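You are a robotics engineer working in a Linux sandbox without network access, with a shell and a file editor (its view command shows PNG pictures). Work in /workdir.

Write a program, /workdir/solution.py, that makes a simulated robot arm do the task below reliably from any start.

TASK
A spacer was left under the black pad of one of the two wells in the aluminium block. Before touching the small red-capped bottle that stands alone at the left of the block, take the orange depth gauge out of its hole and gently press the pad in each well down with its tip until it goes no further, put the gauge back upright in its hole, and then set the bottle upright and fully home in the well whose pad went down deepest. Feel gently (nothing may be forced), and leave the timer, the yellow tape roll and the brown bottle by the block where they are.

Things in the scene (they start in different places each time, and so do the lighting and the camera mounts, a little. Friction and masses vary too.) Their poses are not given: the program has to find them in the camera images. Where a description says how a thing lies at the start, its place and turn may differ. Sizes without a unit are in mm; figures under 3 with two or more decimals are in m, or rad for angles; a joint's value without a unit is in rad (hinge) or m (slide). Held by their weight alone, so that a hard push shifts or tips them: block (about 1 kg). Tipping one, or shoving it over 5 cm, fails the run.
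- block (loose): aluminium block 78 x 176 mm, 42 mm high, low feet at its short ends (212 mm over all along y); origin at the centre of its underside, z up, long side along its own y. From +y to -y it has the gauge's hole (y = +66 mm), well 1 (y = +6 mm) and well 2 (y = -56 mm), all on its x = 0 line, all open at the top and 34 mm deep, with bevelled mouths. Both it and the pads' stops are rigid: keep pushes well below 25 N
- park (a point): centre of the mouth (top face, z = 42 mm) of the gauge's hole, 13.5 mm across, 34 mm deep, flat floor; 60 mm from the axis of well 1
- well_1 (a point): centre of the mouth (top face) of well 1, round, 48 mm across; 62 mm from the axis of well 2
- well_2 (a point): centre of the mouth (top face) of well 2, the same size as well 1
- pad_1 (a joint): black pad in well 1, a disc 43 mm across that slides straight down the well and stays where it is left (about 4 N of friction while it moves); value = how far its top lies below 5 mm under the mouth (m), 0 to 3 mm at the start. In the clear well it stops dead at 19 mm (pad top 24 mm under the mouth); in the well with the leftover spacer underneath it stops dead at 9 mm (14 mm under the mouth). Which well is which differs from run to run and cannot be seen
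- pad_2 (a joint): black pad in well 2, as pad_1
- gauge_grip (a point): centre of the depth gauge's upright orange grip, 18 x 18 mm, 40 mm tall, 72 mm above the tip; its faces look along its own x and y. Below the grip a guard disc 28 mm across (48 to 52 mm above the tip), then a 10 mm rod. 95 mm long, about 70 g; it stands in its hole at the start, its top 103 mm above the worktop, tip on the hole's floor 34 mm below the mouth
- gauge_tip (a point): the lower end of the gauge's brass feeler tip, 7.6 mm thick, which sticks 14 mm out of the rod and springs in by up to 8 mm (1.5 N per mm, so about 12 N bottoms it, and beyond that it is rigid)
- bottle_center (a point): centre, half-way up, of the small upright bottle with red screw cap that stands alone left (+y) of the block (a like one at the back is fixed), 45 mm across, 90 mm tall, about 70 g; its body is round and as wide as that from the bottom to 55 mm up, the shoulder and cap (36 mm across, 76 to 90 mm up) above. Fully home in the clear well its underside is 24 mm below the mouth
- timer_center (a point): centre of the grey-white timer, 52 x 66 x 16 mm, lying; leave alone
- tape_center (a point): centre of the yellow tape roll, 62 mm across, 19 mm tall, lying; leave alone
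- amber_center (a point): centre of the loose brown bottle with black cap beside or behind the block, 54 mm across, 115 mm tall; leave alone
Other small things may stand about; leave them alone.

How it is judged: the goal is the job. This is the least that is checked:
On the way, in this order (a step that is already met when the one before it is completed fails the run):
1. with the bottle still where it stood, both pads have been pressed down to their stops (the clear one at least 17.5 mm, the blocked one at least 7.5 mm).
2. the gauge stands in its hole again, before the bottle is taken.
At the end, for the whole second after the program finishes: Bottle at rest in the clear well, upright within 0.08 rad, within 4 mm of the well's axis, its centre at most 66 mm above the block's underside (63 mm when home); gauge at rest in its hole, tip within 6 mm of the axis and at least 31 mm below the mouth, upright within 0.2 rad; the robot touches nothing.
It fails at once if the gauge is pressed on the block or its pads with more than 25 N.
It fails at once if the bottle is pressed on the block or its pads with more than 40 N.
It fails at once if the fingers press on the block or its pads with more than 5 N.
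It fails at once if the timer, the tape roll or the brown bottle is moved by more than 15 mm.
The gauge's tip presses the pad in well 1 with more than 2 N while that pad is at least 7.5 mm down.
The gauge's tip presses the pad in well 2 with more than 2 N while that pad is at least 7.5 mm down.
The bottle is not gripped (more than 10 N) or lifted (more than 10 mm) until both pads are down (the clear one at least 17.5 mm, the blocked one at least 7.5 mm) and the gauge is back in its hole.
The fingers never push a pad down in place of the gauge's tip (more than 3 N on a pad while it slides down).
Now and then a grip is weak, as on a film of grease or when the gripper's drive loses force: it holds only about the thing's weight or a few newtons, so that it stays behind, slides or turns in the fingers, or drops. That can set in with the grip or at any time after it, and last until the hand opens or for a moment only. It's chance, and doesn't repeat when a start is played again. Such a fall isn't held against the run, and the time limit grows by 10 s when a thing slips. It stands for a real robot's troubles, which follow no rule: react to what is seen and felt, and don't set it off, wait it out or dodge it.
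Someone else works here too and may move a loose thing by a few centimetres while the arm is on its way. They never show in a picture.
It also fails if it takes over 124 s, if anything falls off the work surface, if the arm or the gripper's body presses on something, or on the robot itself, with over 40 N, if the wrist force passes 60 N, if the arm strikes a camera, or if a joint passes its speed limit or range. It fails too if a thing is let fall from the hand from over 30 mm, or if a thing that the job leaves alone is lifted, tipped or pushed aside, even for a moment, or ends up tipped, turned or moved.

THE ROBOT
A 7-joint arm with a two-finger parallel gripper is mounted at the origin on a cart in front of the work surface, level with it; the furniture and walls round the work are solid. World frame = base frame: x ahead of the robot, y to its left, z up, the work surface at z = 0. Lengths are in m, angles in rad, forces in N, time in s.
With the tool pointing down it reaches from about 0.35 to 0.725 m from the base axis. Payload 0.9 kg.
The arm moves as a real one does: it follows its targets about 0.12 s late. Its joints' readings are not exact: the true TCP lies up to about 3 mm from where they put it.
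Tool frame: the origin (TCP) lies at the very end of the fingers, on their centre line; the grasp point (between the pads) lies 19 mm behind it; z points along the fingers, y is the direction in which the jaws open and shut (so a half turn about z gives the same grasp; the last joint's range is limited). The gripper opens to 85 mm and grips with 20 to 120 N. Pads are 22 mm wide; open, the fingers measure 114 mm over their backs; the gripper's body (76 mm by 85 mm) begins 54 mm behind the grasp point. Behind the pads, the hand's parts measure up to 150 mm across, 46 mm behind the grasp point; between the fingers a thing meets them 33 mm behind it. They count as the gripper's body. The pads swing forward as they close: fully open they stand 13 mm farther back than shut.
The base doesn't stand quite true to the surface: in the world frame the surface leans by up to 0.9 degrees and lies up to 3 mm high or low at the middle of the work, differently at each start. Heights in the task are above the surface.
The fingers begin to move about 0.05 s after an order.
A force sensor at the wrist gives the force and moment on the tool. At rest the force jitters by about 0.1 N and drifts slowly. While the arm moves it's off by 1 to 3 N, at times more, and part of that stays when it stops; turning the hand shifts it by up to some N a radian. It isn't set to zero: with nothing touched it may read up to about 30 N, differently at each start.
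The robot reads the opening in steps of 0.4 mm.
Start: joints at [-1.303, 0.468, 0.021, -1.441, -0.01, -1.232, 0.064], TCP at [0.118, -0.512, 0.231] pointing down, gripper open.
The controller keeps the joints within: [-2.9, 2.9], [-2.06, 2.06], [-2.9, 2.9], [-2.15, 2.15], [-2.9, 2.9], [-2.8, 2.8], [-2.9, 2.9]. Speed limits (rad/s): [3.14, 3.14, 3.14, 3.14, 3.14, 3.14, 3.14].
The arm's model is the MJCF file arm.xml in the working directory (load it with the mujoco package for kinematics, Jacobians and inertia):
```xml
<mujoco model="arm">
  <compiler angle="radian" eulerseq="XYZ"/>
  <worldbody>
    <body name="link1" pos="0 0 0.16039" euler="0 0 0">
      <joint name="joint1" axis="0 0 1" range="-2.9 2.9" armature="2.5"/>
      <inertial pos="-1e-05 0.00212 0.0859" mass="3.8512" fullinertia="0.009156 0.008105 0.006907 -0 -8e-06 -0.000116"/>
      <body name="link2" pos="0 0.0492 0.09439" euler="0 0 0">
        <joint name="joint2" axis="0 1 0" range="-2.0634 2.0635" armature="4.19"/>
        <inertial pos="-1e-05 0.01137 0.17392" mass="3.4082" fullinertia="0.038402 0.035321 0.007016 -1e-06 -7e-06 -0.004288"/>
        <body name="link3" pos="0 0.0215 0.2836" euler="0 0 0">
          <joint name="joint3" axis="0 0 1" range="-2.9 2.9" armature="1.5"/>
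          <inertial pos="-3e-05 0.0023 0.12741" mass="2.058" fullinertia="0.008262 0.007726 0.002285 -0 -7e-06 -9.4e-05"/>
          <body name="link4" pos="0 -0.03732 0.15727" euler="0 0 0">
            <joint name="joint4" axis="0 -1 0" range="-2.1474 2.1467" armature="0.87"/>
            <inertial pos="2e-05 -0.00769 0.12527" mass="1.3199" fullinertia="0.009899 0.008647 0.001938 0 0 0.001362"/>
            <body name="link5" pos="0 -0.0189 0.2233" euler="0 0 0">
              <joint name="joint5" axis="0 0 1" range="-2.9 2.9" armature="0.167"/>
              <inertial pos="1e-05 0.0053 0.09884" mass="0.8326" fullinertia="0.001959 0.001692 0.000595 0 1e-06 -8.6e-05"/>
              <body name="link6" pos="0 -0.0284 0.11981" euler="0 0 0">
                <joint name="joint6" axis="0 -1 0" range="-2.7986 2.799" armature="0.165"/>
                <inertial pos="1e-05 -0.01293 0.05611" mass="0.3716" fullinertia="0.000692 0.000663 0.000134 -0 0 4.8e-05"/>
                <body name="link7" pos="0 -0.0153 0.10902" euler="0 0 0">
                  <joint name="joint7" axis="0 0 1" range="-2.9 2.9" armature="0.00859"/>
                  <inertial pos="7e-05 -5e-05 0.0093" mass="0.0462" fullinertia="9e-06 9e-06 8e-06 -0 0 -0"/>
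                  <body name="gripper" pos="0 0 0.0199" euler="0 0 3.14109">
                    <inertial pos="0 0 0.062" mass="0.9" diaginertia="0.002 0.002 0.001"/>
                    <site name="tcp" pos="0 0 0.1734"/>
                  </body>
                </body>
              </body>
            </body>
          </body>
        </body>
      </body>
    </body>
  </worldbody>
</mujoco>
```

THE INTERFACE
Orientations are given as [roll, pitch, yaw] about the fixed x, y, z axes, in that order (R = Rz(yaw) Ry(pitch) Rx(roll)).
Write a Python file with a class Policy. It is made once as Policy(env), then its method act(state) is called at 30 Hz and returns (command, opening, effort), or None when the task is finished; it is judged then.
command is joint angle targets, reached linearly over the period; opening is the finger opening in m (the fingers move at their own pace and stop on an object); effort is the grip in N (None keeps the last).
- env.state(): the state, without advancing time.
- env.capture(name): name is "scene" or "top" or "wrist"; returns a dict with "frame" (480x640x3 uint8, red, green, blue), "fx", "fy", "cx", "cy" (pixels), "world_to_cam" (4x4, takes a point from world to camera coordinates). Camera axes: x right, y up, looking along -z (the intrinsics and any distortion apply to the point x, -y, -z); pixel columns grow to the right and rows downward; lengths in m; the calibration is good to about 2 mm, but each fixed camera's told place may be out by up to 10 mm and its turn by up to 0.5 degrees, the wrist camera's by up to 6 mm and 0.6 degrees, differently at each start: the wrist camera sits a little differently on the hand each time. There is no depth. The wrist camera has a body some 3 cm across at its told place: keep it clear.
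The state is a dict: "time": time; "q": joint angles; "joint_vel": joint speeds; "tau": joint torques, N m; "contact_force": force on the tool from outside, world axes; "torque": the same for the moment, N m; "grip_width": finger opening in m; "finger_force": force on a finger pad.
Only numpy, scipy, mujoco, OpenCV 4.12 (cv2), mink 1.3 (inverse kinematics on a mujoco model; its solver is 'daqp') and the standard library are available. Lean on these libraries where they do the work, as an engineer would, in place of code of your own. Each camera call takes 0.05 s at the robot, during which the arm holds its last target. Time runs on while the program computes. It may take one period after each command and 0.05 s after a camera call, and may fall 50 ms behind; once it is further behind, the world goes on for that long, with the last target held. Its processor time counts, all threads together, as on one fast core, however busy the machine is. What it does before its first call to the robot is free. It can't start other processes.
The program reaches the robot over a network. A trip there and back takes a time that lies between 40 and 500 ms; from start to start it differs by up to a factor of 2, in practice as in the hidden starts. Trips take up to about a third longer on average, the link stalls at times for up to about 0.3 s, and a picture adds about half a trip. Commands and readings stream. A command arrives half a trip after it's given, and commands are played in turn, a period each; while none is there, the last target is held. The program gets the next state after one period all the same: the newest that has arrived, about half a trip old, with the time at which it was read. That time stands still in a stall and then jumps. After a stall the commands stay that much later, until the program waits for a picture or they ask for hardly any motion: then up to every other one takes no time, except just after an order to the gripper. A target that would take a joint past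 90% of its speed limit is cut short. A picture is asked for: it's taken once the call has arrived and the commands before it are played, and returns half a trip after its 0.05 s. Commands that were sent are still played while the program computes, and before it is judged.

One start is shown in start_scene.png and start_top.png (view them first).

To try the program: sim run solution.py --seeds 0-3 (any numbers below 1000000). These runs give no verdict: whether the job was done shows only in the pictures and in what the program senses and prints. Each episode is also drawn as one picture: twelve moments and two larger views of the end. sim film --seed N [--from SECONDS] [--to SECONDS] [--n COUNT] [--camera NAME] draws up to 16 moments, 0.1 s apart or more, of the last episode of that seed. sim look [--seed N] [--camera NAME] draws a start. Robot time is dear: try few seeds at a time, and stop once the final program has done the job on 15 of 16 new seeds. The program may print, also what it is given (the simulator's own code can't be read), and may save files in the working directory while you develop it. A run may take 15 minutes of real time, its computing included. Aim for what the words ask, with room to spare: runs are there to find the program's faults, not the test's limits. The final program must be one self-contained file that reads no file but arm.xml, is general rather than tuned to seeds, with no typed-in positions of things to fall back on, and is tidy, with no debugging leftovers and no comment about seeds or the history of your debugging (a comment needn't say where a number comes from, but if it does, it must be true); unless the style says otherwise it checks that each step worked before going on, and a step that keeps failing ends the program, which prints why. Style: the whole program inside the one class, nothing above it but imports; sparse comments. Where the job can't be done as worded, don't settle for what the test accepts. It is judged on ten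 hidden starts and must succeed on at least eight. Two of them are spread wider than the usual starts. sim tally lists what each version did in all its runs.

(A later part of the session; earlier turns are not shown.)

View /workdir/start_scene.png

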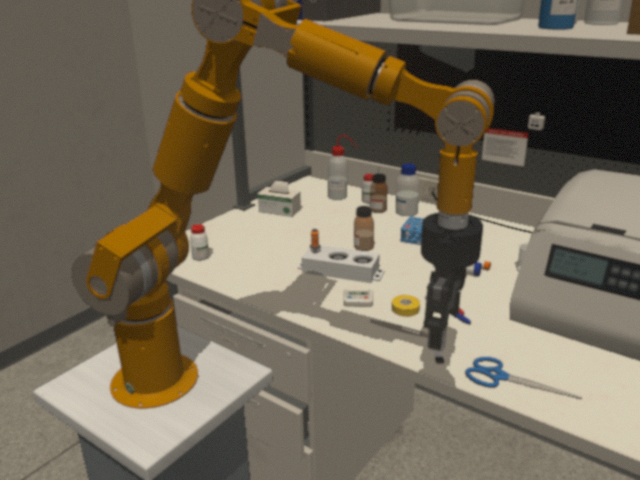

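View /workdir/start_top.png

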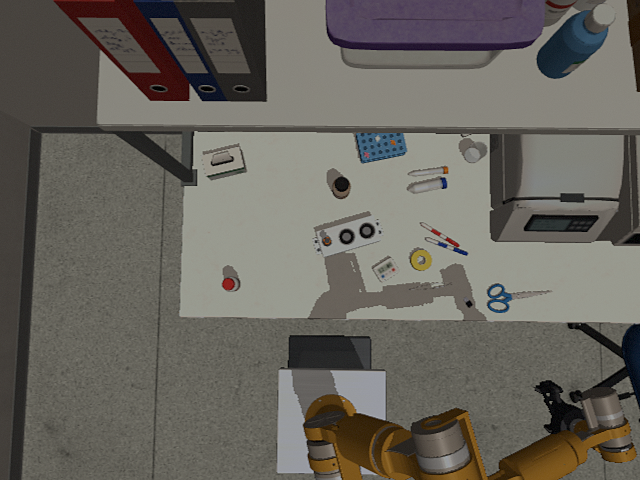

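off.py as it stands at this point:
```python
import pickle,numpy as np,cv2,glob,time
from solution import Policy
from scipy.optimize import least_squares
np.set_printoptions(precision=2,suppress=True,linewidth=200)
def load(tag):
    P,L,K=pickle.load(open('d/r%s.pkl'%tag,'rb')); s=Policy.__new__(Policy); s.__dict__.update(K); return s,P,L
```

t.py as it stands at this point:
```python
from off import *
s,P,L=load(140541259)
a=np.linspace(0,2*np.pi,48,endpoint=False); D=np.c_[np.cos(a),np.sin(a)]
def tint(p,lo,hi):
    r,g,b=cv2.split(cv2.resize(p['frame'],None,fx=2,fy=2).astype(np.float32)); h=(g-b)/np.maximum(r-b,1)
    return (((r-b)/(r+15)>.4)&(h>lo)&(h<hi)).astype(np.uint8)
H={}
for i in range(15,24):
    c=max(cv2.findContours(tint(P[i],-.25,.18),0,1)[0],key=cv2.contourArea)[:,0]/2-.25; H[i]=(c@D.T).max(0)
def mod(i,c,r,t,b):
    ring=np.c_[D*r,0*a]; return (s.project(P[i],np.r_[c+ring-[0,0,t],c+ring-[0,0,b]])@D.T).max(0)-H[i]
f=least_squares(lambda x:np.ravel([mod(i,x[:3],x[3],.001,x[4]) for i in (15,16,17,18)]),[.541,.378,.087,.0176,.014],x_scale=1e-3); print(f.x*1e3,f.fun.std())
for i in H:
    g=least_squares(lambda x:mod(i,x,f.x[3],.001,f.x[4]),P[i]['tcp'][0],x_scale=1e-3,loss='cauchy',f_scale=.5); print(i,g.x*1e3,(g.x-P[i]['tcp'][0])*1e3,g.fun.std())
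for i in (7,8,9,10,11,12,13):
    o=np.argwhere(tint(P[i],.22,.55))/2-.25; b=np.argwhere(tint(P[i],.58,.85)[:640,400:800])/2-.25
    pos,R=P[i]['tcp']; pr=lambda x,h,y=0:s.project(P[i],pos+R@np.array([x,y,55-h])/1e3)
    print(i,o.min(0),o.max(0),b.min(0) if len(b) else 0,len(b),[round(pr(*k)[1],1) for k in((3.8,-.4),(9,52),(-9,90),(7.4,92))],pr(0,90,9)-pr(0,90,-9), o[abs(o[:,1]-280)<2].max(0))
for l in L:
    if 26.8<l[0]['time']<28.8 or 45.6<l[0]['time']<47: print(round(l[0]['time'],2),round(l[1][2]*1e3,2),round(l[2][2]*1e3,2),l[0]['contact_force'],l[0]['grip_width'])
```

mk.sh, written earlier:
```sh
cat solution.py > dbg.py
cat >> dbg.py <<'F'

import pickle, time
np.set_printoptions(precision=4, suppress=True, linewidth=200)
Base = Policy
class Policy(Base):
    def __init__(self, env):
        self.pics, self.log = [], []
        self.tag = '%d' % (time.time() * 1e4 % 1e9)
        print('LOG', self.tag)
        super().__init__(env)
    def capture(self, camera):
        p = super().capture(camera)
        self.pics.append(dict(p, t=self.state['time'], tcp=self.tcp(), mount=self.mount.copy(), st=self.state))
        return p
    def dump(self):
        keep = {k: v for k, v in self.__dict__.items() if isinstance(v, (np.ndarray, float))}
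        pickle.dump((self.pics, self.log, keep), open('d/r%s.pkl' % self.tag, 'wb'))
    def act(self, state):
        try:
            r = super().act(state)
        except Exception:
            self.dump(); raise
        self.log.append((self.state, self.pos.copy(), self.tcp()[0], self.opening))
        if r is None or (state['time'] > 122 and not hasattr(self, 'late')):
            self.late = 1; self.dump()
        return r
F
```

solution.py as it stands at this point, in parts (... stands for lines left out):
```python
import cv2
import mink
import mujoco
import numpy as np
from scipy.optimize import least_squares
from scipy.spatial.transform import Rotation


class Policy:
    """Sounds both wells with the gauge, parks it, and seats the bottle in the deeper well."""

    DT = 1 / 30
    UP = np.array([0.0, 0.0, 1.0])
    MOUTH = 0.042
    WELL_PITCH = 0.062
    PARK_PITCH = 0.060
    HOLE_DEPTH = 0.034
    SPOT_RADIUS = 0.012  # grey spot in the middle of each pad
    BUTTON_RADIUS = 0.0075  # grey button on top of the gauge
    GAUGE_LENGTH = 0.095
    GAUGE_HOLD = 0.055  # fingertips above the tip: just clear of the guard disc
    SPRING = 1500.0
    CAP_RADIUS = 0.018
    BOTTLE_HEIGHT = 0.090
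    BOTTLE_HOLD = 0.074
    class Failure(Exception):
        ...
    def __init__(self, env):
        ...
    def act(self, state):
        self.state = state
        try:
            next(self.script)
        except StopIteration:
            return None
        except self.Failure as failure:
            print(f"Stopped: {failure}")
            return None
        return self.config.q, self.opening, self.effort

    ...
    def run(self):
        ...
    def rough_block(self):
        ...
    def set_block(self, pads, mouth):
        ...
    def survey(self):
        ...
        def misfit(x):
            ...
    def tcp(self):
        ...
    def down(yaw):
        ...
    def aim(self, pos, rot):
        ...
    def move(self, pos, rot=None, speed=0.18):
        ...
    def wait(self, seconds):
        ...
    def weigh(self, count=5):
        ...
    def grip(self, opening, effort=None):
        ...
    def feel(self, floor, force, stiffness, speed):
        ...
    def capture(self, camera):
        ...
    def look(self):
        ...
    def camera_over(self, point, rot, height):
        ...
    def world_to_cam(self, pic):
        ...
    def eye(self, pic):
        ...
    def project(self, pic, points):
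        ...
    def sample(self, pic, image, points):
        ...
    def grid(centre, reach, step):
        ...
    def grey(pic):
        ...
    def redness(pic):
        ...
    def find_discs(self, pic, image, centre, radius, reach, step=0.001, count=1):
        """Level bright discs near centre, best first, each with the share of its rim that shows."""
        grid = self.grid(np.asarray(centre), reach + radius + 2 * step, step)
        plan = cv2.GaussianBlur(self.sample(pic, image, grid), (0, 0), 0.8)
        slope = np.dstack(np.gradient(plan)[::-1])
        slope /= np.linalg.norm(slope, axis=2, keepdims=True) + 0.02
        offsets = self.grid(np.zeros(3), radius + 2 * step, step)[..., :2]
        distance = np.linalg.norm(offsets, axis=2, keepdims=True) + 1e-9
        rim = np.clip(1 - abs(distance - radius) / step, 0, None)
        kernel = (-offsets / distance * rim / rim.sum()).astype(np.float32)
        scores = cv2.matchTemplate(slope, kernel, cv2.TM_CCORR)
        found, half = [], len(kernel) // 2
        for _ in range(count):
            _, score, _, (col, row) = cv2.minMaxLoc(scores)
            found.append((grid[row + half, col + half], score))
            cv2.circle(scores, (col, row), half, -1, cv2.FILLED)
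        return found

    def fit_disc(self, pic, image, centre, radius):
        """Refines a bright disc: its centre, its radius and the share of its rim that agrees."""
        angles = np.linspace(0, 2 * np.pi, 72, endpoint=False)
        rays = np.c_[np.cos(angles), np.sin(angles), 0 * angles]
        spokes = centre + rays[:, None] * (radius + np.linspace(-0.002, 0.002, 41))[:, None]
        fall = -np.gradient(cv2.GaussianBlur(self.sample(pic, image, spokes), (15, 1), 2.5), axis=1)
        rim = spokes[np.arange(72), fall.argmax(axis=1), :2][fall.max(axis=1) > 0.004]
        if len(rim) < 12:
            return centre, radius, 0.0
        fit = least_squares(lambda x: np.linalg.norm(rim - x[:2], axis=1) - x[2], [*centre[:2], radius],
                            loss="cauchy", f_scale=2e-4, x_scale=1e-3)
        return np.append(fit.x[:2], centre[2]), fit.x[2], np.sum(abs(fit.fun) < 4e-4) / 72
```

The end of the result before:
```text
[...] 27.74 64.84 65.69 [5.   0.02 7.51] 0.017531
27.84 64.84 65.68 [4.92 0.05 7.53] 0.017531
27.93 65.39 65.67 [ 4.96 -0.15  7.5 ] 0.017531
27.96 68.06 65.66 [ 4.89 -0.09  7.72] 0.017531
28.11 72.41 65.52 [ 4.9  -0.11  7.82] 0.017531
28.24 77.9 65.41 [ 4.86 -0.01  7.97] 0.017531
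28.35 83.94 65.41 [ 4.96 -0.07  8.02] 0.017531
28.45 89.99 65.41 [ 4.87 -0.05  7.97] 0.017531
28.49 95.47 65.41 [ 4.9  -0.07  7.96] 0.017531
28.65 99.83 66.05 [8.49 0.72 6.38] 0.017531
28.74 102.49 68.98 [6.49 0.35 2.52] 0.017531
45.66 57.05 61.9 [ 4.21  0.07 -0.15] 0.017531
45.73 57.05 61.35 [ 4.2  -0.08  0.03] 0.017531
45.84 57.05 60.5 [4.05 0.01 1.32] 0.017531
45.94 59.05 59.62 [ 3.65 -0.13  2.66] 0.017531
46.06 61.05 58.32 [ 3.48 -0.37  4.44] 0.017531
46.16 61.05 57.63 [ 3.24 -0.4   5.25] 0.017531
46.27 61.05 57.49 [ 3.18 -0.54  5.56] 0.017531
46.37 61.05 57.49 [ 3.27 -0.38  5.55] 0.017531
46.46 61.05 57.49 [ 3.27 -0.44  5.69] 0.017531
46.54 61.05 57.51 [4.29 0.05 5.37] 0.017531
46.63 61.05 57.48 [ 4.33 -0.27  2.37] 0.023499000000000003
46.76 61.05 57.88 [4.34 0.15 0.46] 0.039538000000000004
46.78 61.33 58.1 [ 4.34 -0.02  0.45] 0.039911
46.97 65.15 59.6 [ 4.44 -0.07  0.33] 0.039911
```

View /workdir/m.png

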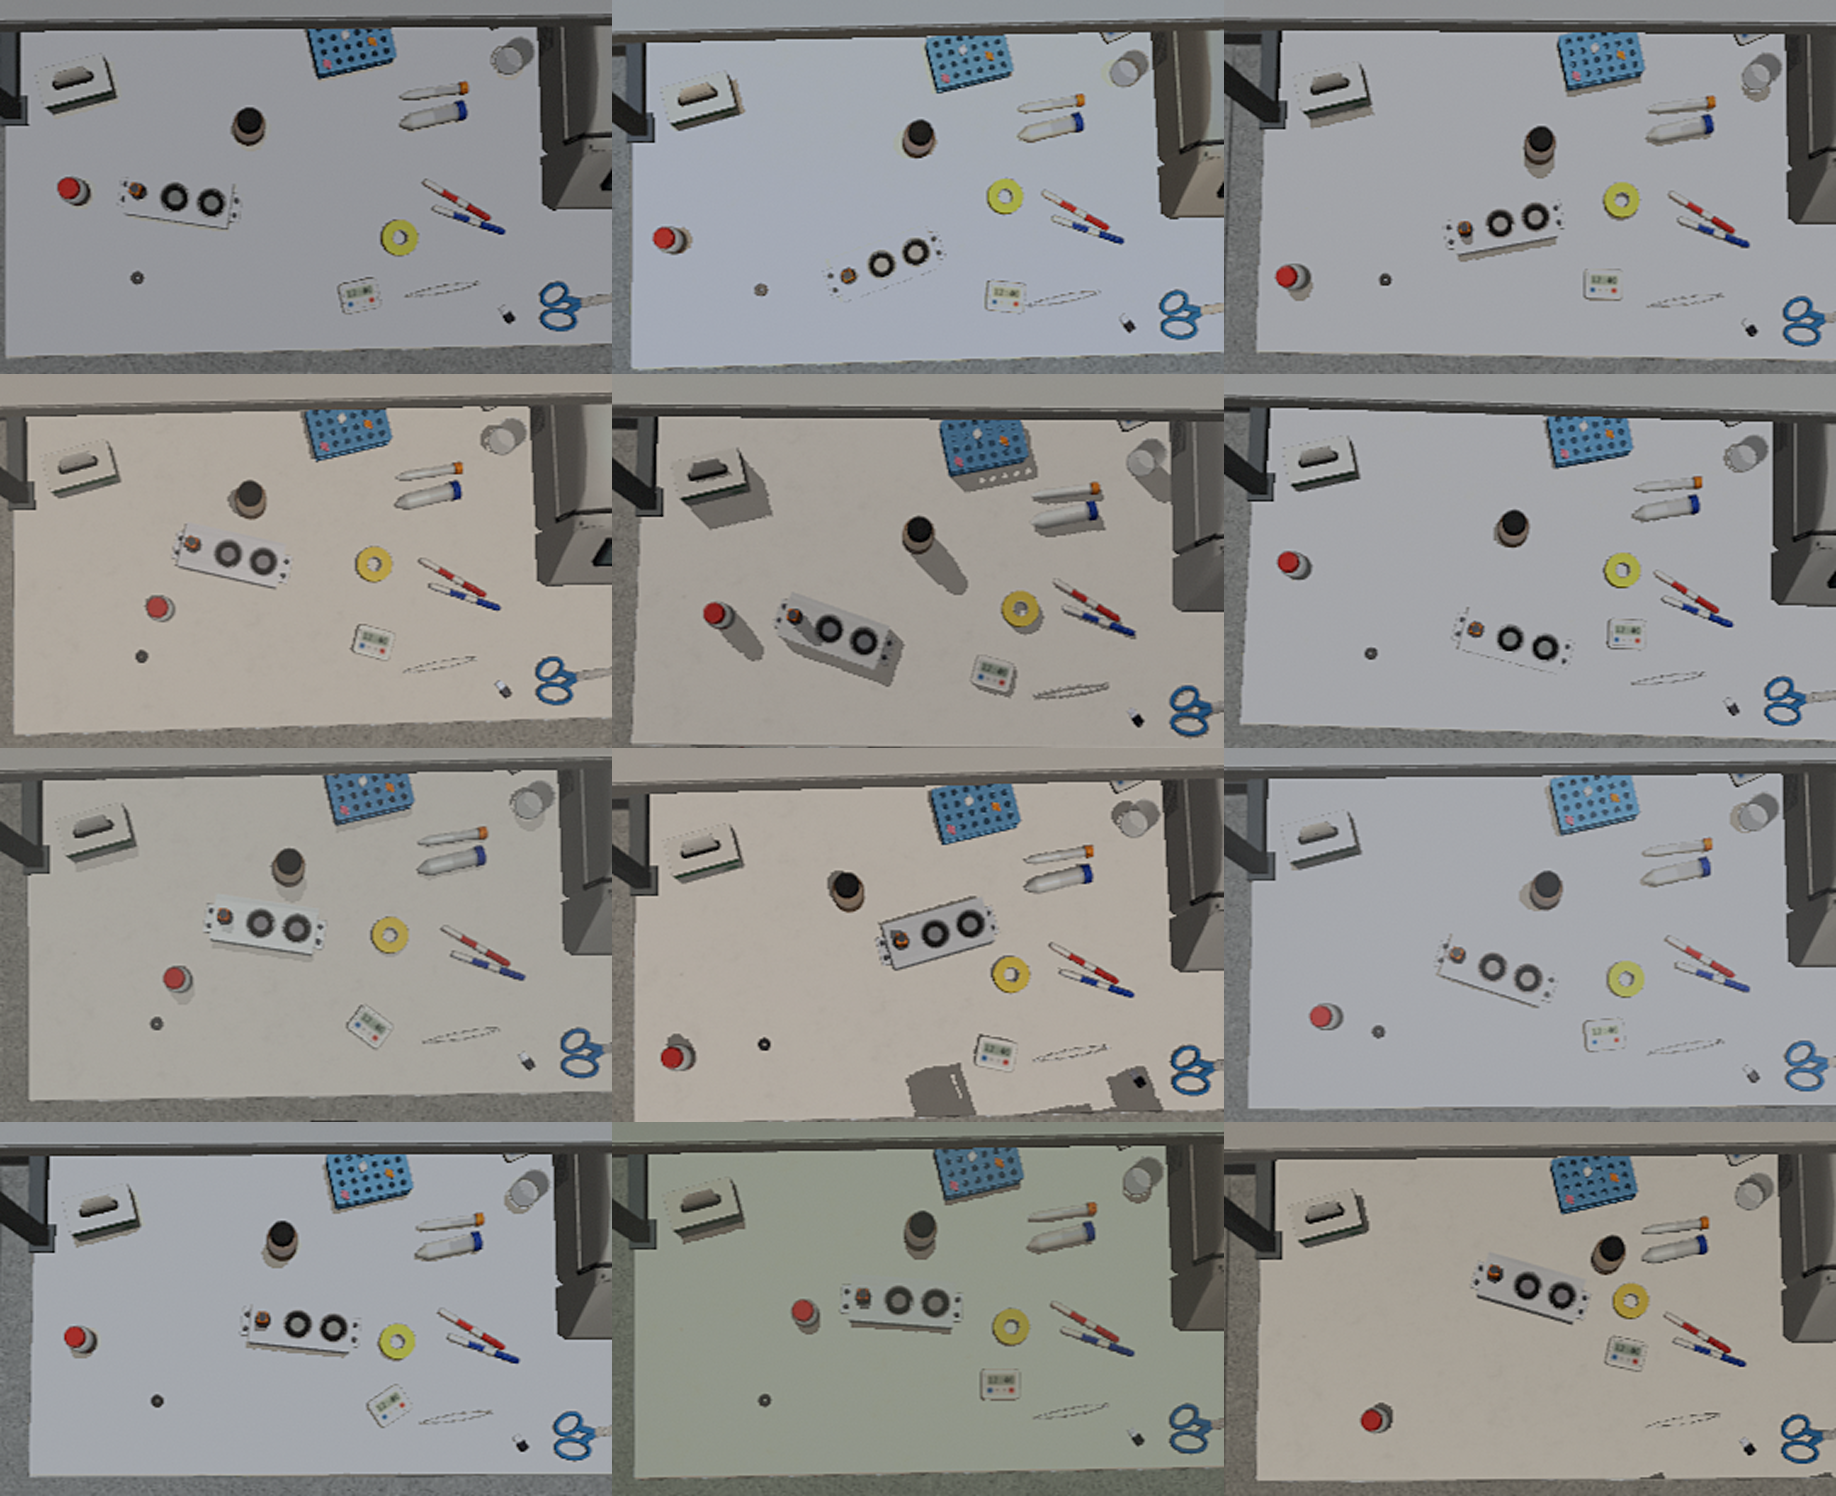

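```bash
cd /workdir; cat > solution.py <<'E'
from itertools import permutations

import cv2
import mink
import mujoco
import numpy as np
from scipy.ndimage import gaussian_filter1d
from scipy.optimize import least_squares
from scipy.spatial.transform import Rotation


class Policy:
    """Sounds both wells with the gauge, parks it, and seats the bottle in the deeper well.

    Steps are generators that yield once per control period. The "foot" is the lowest point
    of the thing in hand: the gauge's tip or the centre of the bottle's underside.
    """

    DT = 1 / 30
    UP = np.array([0.0, 0.0, 1.0])
    RAYS = Rotation.from_euler("z", np.arange(0, 360, 5)[:, None], degrees=True).apply([1, 0, 0])

    MOUTH = 0.042
    WELL_PITCH = 0.062
    PARK_PITCH = 0.060
    HOLE_DEPTH = 0.034
    PAD_DEPTH = 0.0065
    BLOCKED_DEPTH = 0.014
    CLEAR_DEPTH = 0.024
    PAD_RADIUS = 0.022
    SPOT_RADIUS = 0.012  # grey spot in the middle of each pad

    GAUGE_LENGTH = 0.095
    GAUGE_WIDTH = 0.018
    GAUGE_HOLD = 0.055  # TCP above the tip: fingertips just clear of the guard disc
    BUTTON_RADIUS = 0.0074  # grey button on top of the gauge
    SPRING = 1500.0
    # Edges seen in hand as (towards the camera, above the tip): button, grip's top and bottom, tip.
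    GAUGE_EDGES = np.array([[0.0074, 0.0948], [-0.009, 0.0914], [0.009, 0.0552], [0.003, 0.0]])

    BOTTLE_HEIGHT = 0.088  # to the rim of the cap as it looks in pictures
    BOTTLE_HOLD = 0.071
    CAP_RADIUS = 0.0177
    CAP_SIDE = 0.011

    RED, ORANGE, BRASS = (-0.25, 0.18), (0.22, 0.56), (0.58, 0.92)
    TRAVEL_HEIGHT = 0.15

    class Setback(Exception):
        """A step did not work and may be tried again."""

    class Failure(Exception):
        """The job cannot go on."""

    def __init__(self, env):
        self.env = env
        self.model = mujoco.MjModel.from_xml_path("arm.xml")
        self.model.jnt_range[:] *= 0.99
        self.data = mujoco.MjData(self.model)
        self.config = mink.Configuration(self.model)
        self.limits = [mink.ConfigurationLimit(self.model)]
        self.tcp_task = mink.FrameTask("tcp", "site", 1.0, 0.5)
        self.elbow_task = mink.PostureTask(self.model, cost=5e-3 * np.eye(7)[2] + 1e-5)
        self.elbow_task.set_target(np.zeros(7))

        self.mount = np.eye(4)  # correction to the wrist camera's told pose
        self.pads = self.park = self.block_yaw = self.cap = self.amber = None
        self.stops = {}
        self.held = None  # the foot in the tool frame
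        self.held_width = self.held_pitch = self.yaw = 0.0
        self.opening, self.effort = 0.085, 30.0

        self.state = env.state()
        self.zero = self.state["contact_force"]
        told = self.capture("wrist")["world_to_cam"]
        self.config.update(self.state["q"])
        self.pos, self.rot = self.tcp()
        self.tool_to_cam = told @ self.config.get_transform_frame_to_world("tcp", "site").as_matrix()
        self.script = self.run()

    def act(self, state):
        self.state = state
        try:
            next(self.script)
        except StopIteration:
            return None
        except self.Failure as failure:
            print(f"Stopped: {failure}")
            return None
        return self.config.q, self.opening, self.effort

    def run(self):
        yield from self.persist(self.survey, 3)
        yield from self.persist(self.sound_wells, 7)
        yield from self.persist(self.seat_bottle, 5)
        print(f"Done: the bottle is home in well {self.clear_well() + 1}")

    def persist(self, step, tries):
        for attempt in range(1, tries + 1):
            try:
                return (yield from step())
            except self.Setback as setback:
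                if attempt == tries:
                    raise self.Failure(f"{step.__name__} failed {tries} times, last because {setback}")
                print(f"{self.state['time']:.1f} s: {setback}; trying again")

    # The block

    def survey(self):
        """Locates the block and calibrates the wrist camera on the pads from several sides."""
        pic = yield from self.overview()
        self.spot_block(pic)
        self.spot_bottles(pic)
        yield from self.swing(np.arctan2(self.park[1], self.park[0]) - 0.3, self.block_yaw - 1.2)
        sights = []
        for turn, tilt in ((-1.2, 0.0), (0.0, -0.3), (0.0, 0.3), (1.2, 0.0)):
            rot = self.down(self.block_yaw + turn) @ Rotation.from_euler("x", tilt).as_matrix()
            yield from self.move(self.pads[0] - rot @ [0.015, 0.0, 0.125], rot)
            pic = yield from self.look()
            pads = self.find_pads(pic)
            if pads is None:
                raise self.Setback("the wrist camera does not see both pads")
            self.set_block(pads, self.MOUTH)
            sights.append((pic, self.project(pic, pads), 1.0 if tilt else 0.4))
        self.calibrate(sights)

    def calibrate(self, sights):
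        def misfit(x):
            self.mount[:3, :3] = Rotation.from_rotvec(x[3:6]).as_matrix()
            self.mount[:3, 3] = x[:3]
            pads = x[6:].reshape(2, 3)
            pixels = [(self.project(pic, pads) - seen) / noise for pic, seen, noise in sights]
            pitch = self.apart(*pads) - self.WELL_PITCH
            height = pads[:, 2].mean() + self.PAD_DEPTH - self.MOUTH
            return np.r_[np.ravel(pixels), x[:3] / 0.004, x[3:6] / 0.006, pitch / 1e-4, height / 0.003]

        fit = least_squares(misfit, np.r_[np.zeros(6), self.pads.ravel()], x_scale=1e-3)
        if abs(misfit(fit.x)).max() > 4:
            self.mount = np.eye(4)
            raise self.Setback("the views of the block disagree")
        pads = fit.x[6:].reshape(2, 3)
        self.set_block(pads, pads[:, 2].mean() + self.PAD_DEPTH)

    def set_block(self, pads, mouth):
        self.pads = np.array(pads)
        along = (self.pads[0] - self.pads[1])[:2] / self.apart(*self.pads)
        self.block_yaw = np.arctan2(-along[0], along[1])
        self.park = self.at_height(self.pads[0, :2] + self.PARK_PITCH * along, mouth)

    def check_block(self, pic):
        """Passes if the block is where it was; otherwise finds it again and sets the step back."""
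        seen = [(self.find_spots(pic, pad, 0.004, 1), pad) for pad in self.pads]
        shifts = [self.apart(spots[0], pad) for spots, pad in seen if spots]
        if shifts and min(shifts) < 0.0015 and max(shifts) < 0.003:
            return
        yield from self.rise(self.TRAVEL_HEIGHT if self.held is None else 0.125 + self.held[2])
        yield from self.move(self.at_height(self.pads.mean(axis=0) - 0.03 * self.rot[:, 0], self.pos[2]))
        pads = self.find_pads((yield from self.look()))
        if pads is None:
            raise self.Setback("the block is out of sight")
        self.set_block(pads, self.park[2])
        raise self.Setback("the block has moved")

    def clear_well(self):
        return min(self.stops, key=self.stops.get)

    def surface_under(self, point):
        for pad in self.pads:
            if self.apart(point, pad) < self.PAD_RADIUS:
                return pad[2]
        if self.apart(point, self.park) < 0.006 and point[2] < self.park[2] - 0.003:
            return self.park[2] - self.HOLE_DEPTH
        return self.park[2]

    # The gauge

    def sound_wells(self):
        if not self.holding():
            yield from self.let_go(0.04)
            top, yaw = yield from self.find_gauge()
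            if len(self.stops) == 2:
                return
            yield from self.take_gauge(top, yaw)
        yield from self.hover_gauge(self.foot(), 0.03)
        for well in range(2):
            if well not in self.stops:
                yield from self.hover_gauge(self.pads[well], 0.07)
                yield from self.press_pad(well)
                yield from self.hover_gauge(self.foot(), 0.04)
        step = abs(self.stops[0] - self.stops[1])
        if abs(step - (self.CLEAR_DEPTH - self.BLOCKED_DEPTH)) > 0.005:
            self.stops.clear()
            raise self.Setback(f"the pads' stops differ by {step * 1000:.0f} mm")
        yield from self.park_gauge()

    def find_gauge(self):
        """Checks that the gauge stands in its hole and returns its top and its yaw."""
        upright = self.park + (self.GAUGE_LENGTH - self.HOLE_DEPTH) * self.UP
        hover = upright + 0.028 * self.UP
        yield from self.rise(hover[2])
        yield from self.move(hover, self.down(self.block_yaw))
        pic = yield from self.look()
        yield from self.check_block(pic)
        orange = self.tint(pic["frame"], self.ORANGE)
        top = self.find_discs(pic, -orange, upright, self.BUTTON_RADIUS, 0.014, 0.0005)[0][0]
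        top, radius, share = self.fit_disc(pic, -orange, top, self.BUTTON_RADIUS)
        if share < 0.4 or abs(radius - self.BUTTON_RADIUS) > 0.0006:
            raise self.Setback("the gauge is not standing in its hole")

        # The ribs and the top edges run along the grip's faces.
        plan = cv2.GaussianBlur(self.sample(pic, orange, self.grid(top, 0.03, 0.0002)), (0, 0), 2)
        dy, dx = np.gradient(plan)
        angles = np.degrees(np.arctan2(dy, dx) - self.block_yaw + np.pi / 4) % 90
        votes = np.histogram(angles, 90, (0, 90), weights=dx**2 + dy**2)[0]
        return top, self.block_yaw + np.radians(gaussian_filter1d(votes, 2, mode="wrap").argmax() - 44.5)

    def take_gauge(self, top, yaw):
        # Past a small lean the rod rests on the hole's rim and the tip swings the other way.
        lean = self.at_height(top - self.park, 0)
        swing = 0.5 * max(0, 1 - 0.005 / (np.linalg.norm(lean) + 1e-9))
        tip = self.park - self.HOLE_DEPTH * self.UP - swing * lean
        axis = (top - tip) / np.linalg.norm(top - tip)
        rot = Rotation.from_rotvec(np.cross(self.UP, axis)).as_matrix() @ self.down(yaw)
        self.yaw = yaw
        yield from self.move(top + 0.01 * axis, rot, 0.08)
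        yield from self.grasp(tip, rot, self.GAUGE_HOLD, self.GAUGE_WIDTH, 30.0)

    def hover_gauge(self, over, speed):
        """Brings the tip just above the block's top face and checks the grip and the block."""
        yield from self.carry([self.at_height(over, self.park[2] + 0.008)], speed)
        pic = yield from self.look()
        self.check_grip()
        self.measure_gauge(pic)
        if self.held[2] > self.GAUGE_HOLD + 0.004 or self.grip_is_weak():
            yield from self.regrip_gauge()
            raise self.Setback("the gauge was slipping")
        yield from self.check_block(pic)
        yield from self.tare()

    def regrip_gauge(self):
        """Stands the gauge on its flat tip where it is and takes hold of it afresh."""
        tip = self.at_height(self.foot(), self.surface_under(self.foot()) - 0.0005)
        yield from self.carry([tip], 0.025)
        yield from self.let_go(0.032)
        yield from self.grasp(tip, self.down(self.yaw), self.GAUGE_HOLD, self.GAUGE_WIDTH, 30.0)

    def press_pad(self, well):
        yield from self.carry([self.pads[well] + 0.002 * self.UP], 0.03)
        for _ in range(3):
            felt = yield from self.feel(self.park[2] - self.CLEAR_DEPTH - 0.014, 6.2, 0.007, 0.003)
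            if felt > 6.5:
                break
        else:
            raise self.Setback(f"no stop was felt in well {well + 1}")
        self.pads[well, 2] = self.foot()[2] + felt / self.SPRING
        if self.pads[well, 2] > self.park[2] - self.BLOCKED_DEPTH + 0.004:
            raise self.Setback(f"the gauge stopped short in well {well + 1}")
        self.stops[well] = self.pads[well, 2]
        print(f"Pad {well + 1} stops {(self.park[2] - self.stops[well]) * 1000:.1f} mm under the mouth")

    def park_gauge(self):
        floor = self.park[2] - self.HOLE_DEPTH
        yield from self.hover_gauge(self.park, 0.07)
        yield from self.carry([self.park + 0.003 * self.UP], 0.02)
        felt = yield from self.feel(floor - 0.004, 2.5, 0.012, 0.005)
        rest = self.foot() + (felt - 0.7) / self.SPRING * self.UP
        if felt < 1.0 or rest[2] > floor + 0.004:
            raise self.Setback("the gauge did not reach the floor of its hole")
        yield from self.carry([rest], 0.02)
        yield from self.let_go(0.04)
        yield from self.find_gauge()

    # The bottle

    def seat_bottle(self):
        well = self.clear_well()
        # Beside the gauge the hand is turned to keep a finger clear of it.
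        self.yaw = self.block_yaw - (0.8 if well == 0 else 0.0)
        if not self.holding():
            yield from self.let_go(0.06)
            yield from self.find_bottle()
            if self.bottle_is_home():
                return
            yield from self.take_bottle()
        mouth = self.pads[well] + self.CLEAR_DEPTH * self.UP
        mouth[2] = max(mouth[2], self.park[2] - 0.002)
        height = max(mouth[2], self.park[2]) + 0.012
        if self.foot()[2] < height - 0.004:
            yield from self.carry([self.at_height(self.foot(), height)], 0.03)
        yield from self.carry(self.bottle_route(self.at_height(mouth, height)), 0.11)
        pic = yield from self.look()
        self.check_grip()
        self.measure_bottle(pic)
        yield from self.check_block(pic)
        yield from self.lower_bottle(mouth)
        yield from self.let_go(0.05)
        yield from self.rise(self.TRAVEL_HEIGHT)
        self.cap = self.find_cap((yield from self.look()), self.cap)
        if not self.bottle_is_home():
            raise self.Setback("the bottle is not home")

    def bottle_is_home(self):
        home = self.pads[self.clear_well()] + self.BOTTLE_HEIGHT * self.UP
        return self.apart(self.cap, home) < 0.007 and self.cap[2] < home[2] + 0.005

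    def find_bottle(self):
        rot = self.down(self.yaw)
        height = self.TRAVEL_HEIGHT + 0.02
        yield from self.rise(height)
        yield from self.move(self.at_height(self.cap - 0.02 * rot[:, 0], height), rot)
        try:
            self.cap = self.find_cap((yield from self.look()), self.cap)
        except self.Setback:
            self.spot_bottles((yield from self.overview()))
            yield from self.swing(np.arctan2(self.cap[1], self.cap[0]), self.yaw)
            raise

    def take_bottle(self):
        for _ in range(3):
            yield from self.move(self.cap + 0.02 * self.UP, speed=0.1)
            self.cap = self.find_cap((yield from self.look()), self.cap)
            if self.apart(self.cap, self.pos) < 0.004:
                break
        else:
            raise self.Setback("the bottle keeps moving")
        base = self.cap - self.BOTTLE_HEIGHT * self.UP
        yield from self.grasp(base, self.rot, self.BOTTLE_HOLD, 2 * self.CAP_RADIUS, 22.0)
        yield from self.carry([base + 0.008 * self.UP], 0.03)
        pic = yield from self.look()
        self.check_grip()
        self.measure_bottle(pic)
        if self.held[2] > self.BOTTLE_HOLD + 0.003 or self.grip_is_weak():
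            yield from self.carry([base + 0.001 * self.UP], 0.02)
            yield from self.let_go(0.06)
            raise self.Setback("the bottle was slipping")

    def bottle_route(self, goal):
        """The shortest low way round the gauge and the brown bottle, or else a way over them."""
        start = self.at_height(self.foot(), goal[2])
        across, along = 0.07 * Rotation.from_euler("z", self.block_yaw).as_matrix().T[:2]
        routes = [[goal]]
        for side in (across, -across):
            routes += [[self.park + side, goal], [self.park + side, self.park + side - 0.6 * along, goal]]
            routes += [[self.park + side + 0.7 * along] + route for route in routes[-2:]]
        usable = []
        for route in routes if self.amber is not None else []:
            route = [self.at_height(point, goal[2]) for point in route]
            way, length = self.along([start] + route, np.linspace(0, 1, 80))
            if (self.apart(way, self.park).min() > 0.055 and self.apart(way, np.zeros(3)).min() > 0.355
                    and self.apart(way, self.amber).min() > min(0.08, self.apart(goal, self.amber) - 0.001)):
                usable.append((length, route))
        if usable:
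            return min(usable, key=lambda option: option[0])[1]
        return [self.at_height(start, 0.135), self.at_height(goal, 0.135), goal]

    def lower_bottle(self, mouth):
        floor = mouth[2] - self.CLEAR_DEPTH
        entry = mouth + 0.003 * self.UP
        for nudge in ((0, 0), (1, 0), (-1, 0), (0, 1), (0, -1)):
            yield from self.carry([self.at_height(self.foot(), entry[2]),
                                   entry + 0.003 * self.rot[:, :2] @ nudge], 0.02)
            yield from self.settle()
            yield from self.tare()
            if (yield from self.feel(mouth[2] - 0.005, 4.0, 0.003, 0.0018)) < 3.0:
                break
        else:
            raise self.Setback("the bottle catches on the mouth of the well")
        felt = yield from self.feel(floor + 0.003, 4.0, 0.007, 0.003)
        if felt < 3.0:
            felt = yield from self.feel(floor - 0.005, 2.0, 0.0015, 0.001)
        if felt < 1.0 or self.foot()[2] > floor + 0.005:
            yield from self.let_go(0.05)
            raise self.Setback("the bottle did not come to rest at the pad's depth")

    # Holding and feeling

    def grasp(self, foot, rot, hold, width, effort):
        yield from self.tare()
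        for _ in self.move(foot - hold * rot[:, 2], rot, 0.045):
            yield
            if self.felt()[2] > 6.0:
                yield from self.move(self.tcp()[0] + 0.01 * self.UP)
                raise self.Setback("the fingers met something on the way down")
        yield from self.settle()
        self.opening, self.effort = 0.0, effort
        yield from self.wait_for(lambda: self.state["grip_width"] < width + 0.003, 2.0)
        yield from self.wait(0.2)
        self.held, self.held_pitch, self.held_width = hold * self.UP, 0.0, width
        if not self.holding():
            raise self.Setback("the grasp missed")

    def let_go(self, opening):
        if self.holding():
            yield from self.settle()
        was_shut = self.opening == 0
        self.held, self.opening = None, opening
        if was_shut and not (yield from self.wait_for(lambda: self.state["grip_width"] > opening - 0.003, 2.5)):
            raise self.Setback("the hand did not open")

    def holding(self):
        return self.held is not None and abs(self.state["grip_width"] - self.held_width) < 0.005

    def grip_is_weak(self):
        return self.state["finger_force"] < 0.3 * self.effort

    def check_grip(self):
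        if not self.holding():
            raise self.Setback("the hand lost its hold")

    def foot(self):
        pos, rot = self.tcp()
        return pos + rot @ self.held

    def felt(self):
        return self.state["contact_force"] - self.zero

    def weigh(self):
        readings = []
        for _ in range(5):
            yield
            readings.append(self.state["contact_force"])
        return np.mean(readings, axis=0)

    def tare(self):
        self.zero = yield from self.weigh()

    def carry(self, points, speed):
        """Takes the foot through the points with the held thing upright."""
        rot = self.down(self.yaw) @ Rotation.from_euler("y", self.held_pitch).as_matrix()
        for _ in self.move(np.array(points) - rot @ self.held, rot, speed):
            yield
            self.check_grip()
            if self.held_width > self.GAUGE_WIDTH:
                self.cap = self.foot() + self.BOTTLE_HEIGHT * self.UP

    def feel(self, floor, force, speed, lead):
        """Lowers the foot until it meets force or reaches floor, and returns the force it bears.

        The command never runs more than lead ahead of the latest reading, which bounds the
        overshoot however late the readings are.
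        """
        floor += self.tcp()[0][2] - self.foot()[2]
        readings = [np.zeros(3)] * 2
        deadline = self.state["time"] + 12.0
        while self.state["time"] < deadline:
            self.check_grip()
            readings.append(self.felt())
            felt = np.median(readings[-3:], axis=0)
            height = self.tcp()[0][2]
            if felt[2] > force or height < floor + 0.0007:
                break
            step = np.clip(max(floor, height - lead) - self.pos[2], -speed * self.DT, 0) * self.UP
            sideways = np.linalg.norm(felt[:2])
            if sideways > 2.0:
                step[:2] = 0.0015 * self.DT * felt[:2] / sideways
            self.aim(self.pos + step, self.rot)
            yield
        if felt[2] < 1.0:
            return felt[2]
        yield from self.settle()
        return ((yield from self.weigh()) - self.zero)[2]

    # Motion

    def tcp(self):
        self.data.qpos[:] = self.state["q"]
        mujoco.mj_kinematics(self.model, self.data)
        return self.data.site_xpos[0].copy(), self.data.site_xmat[0].reshape(3, 3).copy()

    def aim(self, pos, rot):
        self.pos, self.rot = pos, rot
        self.tcp_task.set_target(mink.SE3.from_rotation_and_translation(mink.SO3.from_matrix(rot), pos))
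        for _ in range(2):
            step = mink.solve_ik(self.config, [self.tcp_task, self.elbow_task], 1.0, "daqp",
                                 damping=1e-6, limits=self.limits)
            self.config.integrate_inplace(step, 1.0)

    def move(self, points, rot=None, speed=0.18):
        corners, start_rot = np.vstack([self.pos, points]), self.rot
        turn = np.zeros(3) if rot is None else Rotation.from_matrix(rot @ start_rot.T).as_rotvec()
        duration = max(self.along(corners, [0])[1] / speed, np.linalg.norm(turn)) + 0.25
        phase = np.linspace(0, 1, int(duration / self.DT) + 1)[1:]
        shares = phase**2 * (3 - 2 * phase)
        way = np.pad(self.along(corners, shares)[0], ((0, 3), (0, 0)), "edge")
        way = gaussian_filter1d(way, 2, axis=0, mode="nearest", truncate=1.5)
        for pos, share in zip(way, np.pad(shares, (0, 3), "edge")):
            self.aim(pos, Rotation.from_rotvec(share * turn).as_matrix() @ start_rot)
            yield

    def rise(self, height):
        if self.pos[2] < height:
            yield from self.move(self.at_height(self.pos, height), speed=0.09)

    def swing(self, bearing, yaw):
        """Turns about the base, high above the worktop and close in."""
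        bearings = np.linspace(np.arctan2(self.pos[1], self.pos[0]), bearing, 20)
        radii = np.interp(range(20), [0, 10], [np.hypot(*self.pos[:2]), 0.44])
        heights = np.linspace(self.pos[2], 0.2, 20)
        yield from self.move(np.c_[radii * np.cos(bearings), radii * np.sin(bearings), heights],
                             self.down(yaw), 0.35)

    def wait(self, seconds):
        for _ in range(round(seconds / self.DT)):
            yield

    def wait_for(self, condition, seconds):
        for _ in self.wait(seconds):
            if condition():
                return True
            yield
        return False

    def settle(self):
        yield from self.wait_for(lambda: np.linalg.norm(self.tcp()[0] - self.pos) < 0.001
                                 and abs(self.state["joint_vel"]).max() < 0.01, 1.4)

    @staticmethod
    def down(yaw):
        return Rotation.from_euler("xyz", [np.pi, 0, yaw]).as_matrix()

    @staticmethod
    def at_height(point, height):
        return np.append(point[:2], height)

    @staticmethod
    def apart(one, other):
        return np.linalg.norm((one - other)[..., :2], axis=-1)

    @staticmethod
    def along(corners, shares):
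        """Points at the given shares of a polyline, and its length."""
        corners = np.array(corners)
        marks = np.r_[0, np.cumsum(np.linalg.norm(np.diff(corners, axis=0), axis=1))]
        points = [np.interp(np.multiply(shares, marks[-1]), marks, axis) for axis in corners.T]
        return np.transpose(points), marks[-1]

    # Finding things in pictures

    def spot_block(self, pic):
        """Two dark discs a well's pitch apart, in line with the orange grip."""
        grey, warmth = self.grey(pic), self.warmth(pic)
        discs = self.search_worktop(pic, -grey, self.MOUTH - self.PAD_DEPTH, self.PAD_RADIUS)
        pairs = []
        for (one, one_score), (two, two_score) in permutations(discs, 2):
            if abs(self.apart(one, two) - self.WELL_PITCH) < 0.007 and min(one_score, two_score) > 0.6:
                grip = self.mean_near(pic, warmth, 2 * one - two + 0.06 * self.UP)
                pairs.append((one_score + two_score + 3 * grip, [one, two]))
        if not pairs:
            raise self.Setback("the top camera does not see the block")
        self.set_block(max(pairs, key=lambda pair: pair[0])[1], self.MOUTH)

    def spot_bottles(self, pic):
        grey, red = self.grey(pic), self.tint(pic["frame"], self.RED)
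        caps = [cap for cap, score in self.search_worktop(pic, red, self.BOTTLE_HEIGHT, self.CAP_RADIUS)
                if score > 0.5 and self.mean_near(pic, red, cap) > 0.7]
        if not caps:
            raise self.Setback("the top camera does not see an upright bottle")
        self.cap = caps[0]
        dark = [cap for cap, score in self.search_worktop(pic, -grey, 0.115, 0.021)
                if score > 0.6 and self.apart(np.vstack([self.pads, self.park, self.cap]), cap).min() > 0.04]
        self.amber = min(dark, key=lambda cap: self.mean_near(pic, grey, cap), default=None)

    def search_worktop(self, pic, image, height, radius):
        """Discs anywhere within the arm's reach ahead of the cart."""
        discs = self.find_discs(pic, image, np.array([0.53, 0.0, height]), radius, (0.22, 0.6), 0.002, 10)
        return [(centre, score) for centre, score in discs if np.hypot(*centre[:2]) < 0.78]

    def find_spots(self, pic, pad, reach, count):
        grey = self.grey(pic)
        fits = [self.fit_disc(pic, grey, centre, self.SPOT_RADIUS)
                for centre, _ in self.find_discs(pic, grey, pad, self.SPOT_RADIUS, reach, 0.001, count)]
        return [centre for centre, radius, share in fits if share > 0.55 and abs(radius - self.SPOT_RADIUS) < 0.0008]

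    def find_pads(self, pic):
        ones, twos = (self.find_spots(pic, pad, 0.07, 3) for pad in self.pads)
        for one in ones:
            for two in twos:
                if abs(self.apart(one, two) - self.WELL_PITCH) < 0.003 and (one - two) @ np.subtract(*self.pads) > 0:
                    return np.array([one, two])
        return None

    def find_cap(self, pic, guess):
        """Fits an upright cylinder to the red outline nearest to guess; returns the centre of its top."""
        rim = self.CAP_RADIUS * self.RAYS
        shape = np.vstack([rim, rim - self.CAP_SIDE * self.UP])
        red = self.tint(cv2.resize(pic["frame"], None, fx=2, fy=2), self.RED).astype(np.uint8)
        caps = []
        for outline in cv2.findContours(red, cv2.RETR_EXTERNAL, cv2.CHAIN_APPROX_SIMPLE)[0]:
            if cv2.contourArea(outline) < 5000:
                continue
            extent = ((outline[:, 0] / 2 - 0.25) @ self.RAYS[:, :2].T).max(axis=0)

            def misfit(cap):
                return (self.project(pic, cap + shape) @ self.RAYS[:, :2].T).max(axis=0) - extent

            rough = least_squares(misfit, guess, max_nfev=15).x
            fit = least_squares(misfit, rough, loss="cauchy", f_scale=0.5, x_scale=1e-3, max_nfev=15)
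            if np.percentile(abs(fit.fun), 70) < 1.2 and np.linalg.norm(fit.x - guess) < 0.15:
                caps.append(fit.x)
        if not caps:
            raise self.Setback("no upright bottle is in sight")
        return min(caps, key=lambda cap: self.apart(cap, guess))

    def measure_bottle(self, pic):
        cap = self.find_cap(self.hand_view(pic), (self.BOTTLE_HEIGHT - self.held[2]) * self.UP)
        self.held = np.array([cap[0], 0.0, self.BOTTLE_HEIGHT - cap[2]])

    def measure_gauge(self, pic):
        """Finds how the gauge sits between the jaws from where its edges show along the tool's axis."""
        view = self.hand_view(pic)
        heights = np.arange(-0.13, 0.07, 0.0002)
        plane = np.stack(np.broadcast_arrays(0.0, np.linspace(-0.01, 0.01, 41), heights[:, None]), axis=-1)
        strip = self.sample(view, pic["frame"], plane)
        orange, brass = self.tint(strip, self.ORANGE), self.tint(strip, self.BRASS)
        grip, face = heights[orange.sum(axis=1) >= 3], heights[orange[:, 15:26].all(axis=1)]
        if len(face) < 20:
            raise self.Setback("the gauge does not show between the fingers")
        tip = heights[(brass.sum(axis=1) >= 4) & (heights < grip[0] - 0.02)]
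        button = heights[(heights > np.percentile(face, 85)) & ~orange[:, 15:26].all(axis=1)][:1]
        seen = np.r_[button, grip[-1], grip[0], tip[:1]]
        rows = self.project(view, np.outer(seen, self.UP))[:, 1]

        def misfit(x):
            shift, hold, pitch = x
            edges = np.insert(self.GAUGE_EDGES[:len(rows)] - [0, hold], 1, 0, axis=1)
            edges = Rotation.from_euler("y", pitch).apply(edges) + [shift, 0, 0]
            return np.r_[self.project(view, edges)[:, 1] - rows, (shift + 0.018 * pitch) / 0.001, pitch / 0.15]

        shift, hold, self.held_pitch = least_squares(misfit, [0, self.held[2], 0], x_scale=[1, 1, 20]).x
        self.held = np.array([shift - hold * np.sin(self.held_pitch), 0.0, hold * np.cos(self.held_pitch)])

    def find_discs(self, pic, image, centre, radius, reach, step, count=1):
        """Level bright discs near centre, best first, each with the share of its rim that shows."""
        grid = self.grid(centre, np.add(reach, radius + 2 * step), step)
        plan = cv2.GaussianBlur(self.sample(pic, image, grid), (0, 0), 0.8)
        slope = np.dstack(np.gradient(plan)[::-1])
        slope /= np.linalg.norm(slope, axis=2, keepdims=True) + 0.015
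        offsets = self.grid(np.zeros(3), radius + 2 * step, step)[..., :2]
        distance = np.linalg.norm(offsets, axis=2, keepdims=True) + 1e-9
        rim = np.clip(1 - abs(distance - radius) / step, 0, None)
        kernel = (-offsets / distance * rim / rim.sum()).astype(np.float32)
        scores = cv2.matchTemplate(slope, kernel, cv2.TM_CCORR)
        found, half = [], len(kernel) // 2
        for _ in range(count):
            _, score, _, (col, row) = cv2.minMaxLoc(scores)
            found.append((grid[row + half, col + half], score))
            cv2.circle(scores, (col, row), half, -1, cv2.FILLED)
        return found

    def fit_disc(self, pic, image, centre, radius):
        """Refines a bright disc: its centre, its radius and the share of its rim that agrees."""
        spokes = centre + self.RAYS[:, None] * (radius + np.linspace(-0.002, 0.002, 41))[:, None]
        fall = -np.gradient(cv2.GaussianBlur(self.sample(pic, image, spokes), (15, 1), 2.5), axis=1)
        rim = spokes[np.arange(len(spokes)), fall.argmax(axis=1)][fall.max(axis=1) > 0.003]
        if len(rim) < 12:
            return centre, radius, 0.0
        fit = least_squares(lambda x: self.apart(rim, x) - x[2], self.at_height(centre, radius),
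                            loss="cauchy", f_scale=2e-4, x_scale=1e-3, max_nfev=25)
        return self.at_height(fit.x, centre[2]), fit.x[2], np.sum(abs(fit.fun) < 4e-4) / len(spokes)

    # Cameras

    def capture(self, camera):
        pic = dict(self.env.capture(camera), camera=camera)
        self.state = self.env.state()
        return pic

    def look(self):
        yield from self.wait(0.2)
        return self.capture("wrist")

    def overview(self):
        """A top picture with the arm swung off the worktop."""
        if np.arctan2(self.pos[1], self.pos[0]) > -0.9:
            yield from self.rise(self.TRAVEL_HEIGHT)
            yield from self.swing(-1.0, -1.0)
        return self.capture("top")

    def hand_view(self, pic):
        """The wrist picture in a frame at the TCP with x towards the camera and z up the hand."""
        return dict(pic, world_to_cam=self.tool_to_cam @ np.diag([1, -1, -1, 1]))

    def project(self, pic, points):
        matrix = self.mount @ pic["world_to_cam"] if pic["camera"] == "wrist" else pic["world_to_cam"]
        x, y, z = np.moveaxis(points @ matrix[:3, :3].T + matrix[:3, 3], -1, 0)
        return np.stack([pic["cx"] - pic["fx"] * x / z, pic["cy"] + pic["fy"] * y / z], axis=-1)

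    def sample(self, pic, image, points):
        pixels = self.project(pic, points).astype(np.float32)
        return cv2.remap(image, pixels, None, cv2.INTER_LINEAR)

    def mean_near(self, pic, image, point):
        return self.sample(pic, image, self.grid(point, 0.01, 0.002)).mean()

    @staticmethod
    def grid(centre, reach, step):
        xs, ys = (np.arange(-count, count + 1) * step for count in np.rint(np.ones(2) * reach / step))
        return centre + np.stack(np.broadcast_arrays(xs, ys[:, None], 0.0), axis=-1)

    @staticmethod
    def grey(pic):
        return cv2.cvtColor(pic["frame"], cv2.COLOR_RGB2GRAY).astype(np.float32) / 100

    @staticmethod
    def warmth(pic):
        red, _, blue = cv2.split(pic["frame"].astype(np.float32))
        return (red - blue) / (red + 15)

    @staticmethod
    def tint(frame, hues):
        """Mask of strong colours with a hue in the range, where 0 is red and 1 is yellow."""
        red, green, blue = cv2.split(frame.astype(np.float32))
        hue = (green - blue) / np.maximum(red - blue, 1)
        return ((red - blue > 0.33 * (red + 15)) & (hue > hues[0]) & (hue < hues[1])).astype(np.float32)
E
python - <<'E'
s=open('/workdir/mk.sh').read()
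s=s.replace("    def dump(self):","""    def T(self): return '%.1f' % self.state['time']
    def calibrate(self, s):
        super().calibrate(s); print(' cal', self.mount[:3,3]*1e3, self.pads.ravel()*1e3, self.amber)
    def measure_gauge(self, p):
        super().measure_gauge(p); print(' ', self.T(), 'gauge', (self.held*1e3).round(1), round(self.held_pitch,3))
    def measure_bottle(self, p):
        super().measure_bottle(p); print(' ', self.T(), 'bottle', (self.held*1e3).round(1))
    def find_gauge(self):
        r = yield from super().find_gauge(); print(' ', self.T(), 'top', ((r[0]-self.park)*1e3).round(1), round(r[1]-self.block_yaw,2)); return r
    def bottle_is_home(self):
        print(' ', self.T(), 'cap-pad', ((self.cap-self.pads[self.clear_well()])*1e3).round(1)); return super().bottle_is_home()
    def feel(self, *a):
        r = yield from super().feel(*a); print(' ', self.T(), 'feel', round(r,1), 'depth', round((self.park[2]-self.foot()[2])*1e3,1), self.felt().round(1)); return r
    def dump(self):""")
open('/workdir/mk.sh','w').write(s)
E
cat > t.py <<'E'
from off import *
s,P,L=load(140541259)
for f in ['pics/look_%d.png'%i for i in range(1,7)]+[l.strip() for l in open('l.txt')]+['start_top.png']:
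    p=dict(P[0],frame=cv2.imread(f)[:,:,::-1].copy()); t=time.process_time(); s.spot_block(p); s.spot_bottles(p); print(s.park,round(s.block_yaw,2),s.cap,s.amber,round(time.process_time()-t,2),end=' ')
    s.foot=lambda:s.cap
    print([(len(r),round(r[0][2],3)) for r in [s.bottle_route(s.at_height(q,.054)) for q in s.pads]])
s,P,L=load(140541259)
T=np.eye(4); T[:3,3],T[:3,:3]=P[7]['tcp']; s.tool_to_cam=P[7]['world_to_cam']@T
for i in (5,7,8,9,10,11,12,13): s.held=s.UP*.055; s.measure_gauge(P[i]); print(s.held*1e3,s.held_pitch)
for i in (19,20,21): s.held=s.UP*.07; s.measure_bottle(P[i]); print(s.held*1e3)
print(s.find_cap(P[15],s.rough_cap)*1e3)
E
python t.py
```

```text
[0.41 0.17 0.04] 0.32 [0.52 0.27 0.09] [0.67 0.04 0.12] 0.14 [(3, np.float64(0.054)), (1, np.float64(0.054))]
[0.51 0.16 0.04] -0.26 [0.55 0.29 0.09] [ 0.68 -0.01  0.12] 0.1 [(3, np.float64(0.054)), (2, np.float64(0.054))]
[0.53 0.13 0.04] 0.06 [0.55 0.35 0.09] [0.66 0.02 0.12] 0.11 [(3, np.float64(0.054)), (2, np.float64(0.054))]
[0.48 0.14 0.04] -0.25 [0.41 0.31 0.09] [0.66 0.09 0.12] 0.11 [(3, np.float64(0.054)), (2, np.float64(0.054))]
[0.6  0.1  0.04] -0.16 [0.39 0.26 0.09] [ 0.68 -0.    0.12] 0.11 [(3, np.float64(0.054)), (1, np.float64(0.054))]
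[0.5  0.03 0.04] -0.13 [0.41 0.4  0.09] [ 0.67 -0.03  0.12] 0.1 [(3, np.float64(0.054)), (2, np.float64(0.054))]
[0.58 0.25 0.04] -0.15 [0.58 0.36 0.09] [0.69 0.06 0.12] 0.09 [(3, np.float64(0.054)), (2, np.float64(0.054))]
[0.43 0.08 0.04] 0.33 [0.5  0.39 0.09] [ 0.67 -0.04  0.12] 0.09 [(3, np.float64(0.054)), (2, np.float64(0.054))]
[0.51 0.08 0.04] 0.17 [0.44 0.37 0.09] [ 0.65 -0.05  0.12] 0.1 [(3, np.float64(0.054)), (2, np.float64(0.054))]
[0.61 0.16 0.04] -0.23 [0.51 0.21 0.09] [0.69 0.06 0.12] 0.09 [(3, np.float64(0.054)), (1, np.float64(0.054))]
[0.49 0.17 0.04] -0.35 [0.5  0.3  0.09] [ 0.63 -0.04  0.12] 0.1 [(3, np.float64(0.054)), (2, np.float64(0.054))]
[0.47 0.06 0.04] -0.26 [0.58 0.37 0.09] [ 0.64 -0.01  0.12] 0.1 [(3, np.float64(0.054)), (2, np.float64(0.054))]
[0.62 0.1  0.04] -0.15 [0.51 0.19 0.09] [ 0.7  -0.01  0.12] 0.09 [(3, np.float64(0.054)), (1, np.float64(0.054))]
[ 0.57 -0.01  0.04] 0.26 [0.38 0.37 0.09] [0.66 0.08 0.12] 0.11 [(3, np.float64(0.054)), (2, np.float64(0.054))]
[0.55 0.09 0.04] -0.31 [0.45 0.31 0.09] [ 0.66 -0.06  0.12] 0.09 [(3, np.float64(0.054)), (1, np.float64(0.054))]
[0.57 0.04 0.04] -0.13 [0.54 0.35 0.09] [0.7  0.   0.12] 0.1 [(3, np.float64(0.054)), (2, np.float64(0.054))]
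[0.6  0.06 0.04] -0.06 [0.58 0.16 0.09] [ 0.71 -0.04  0.12] 0.12 [(3, np.float64(0.054)), (2, np.float64(0.054))]
[0.64 0.03 0.04] -0.29 [0.4  0.23 0.09] [ 0.67 -0.17  0.12] 0.12 [(3, np.float64(0.054)), (1, np.float64(0.054))]
[0.52 0.   0.04] 0.27 [0.4  0.28 0.09] [ 0.68 -0.04  0.12] 0.09 [(3, np.float64(0.054)), (2, np.float64(0.054))]
[  1.14   0.   110.42] -0.01086626148276161
[-0.09  0.   55.32] -0.0013036757774362424
[ 0.42  0.   55.5 ] -0.00852140915021131
[ 0.55  0.   55.06] -0.00740749414800903
[ 0.42  0.   55.5 ] -0.00852140915021131
[ 0.42  0.   55.5 ] -0.00852140915021131
[ 0.42  0.   55.5 ] -0.00852140915021131
[ 0.42  0.   55.5 ] -0.00852140915021131
[ 0.26  0.   68.12]
[ 0.21  0.   68.34]
[ 0.32  0.   68.  ]
[541.48 378.16  86.37]
```

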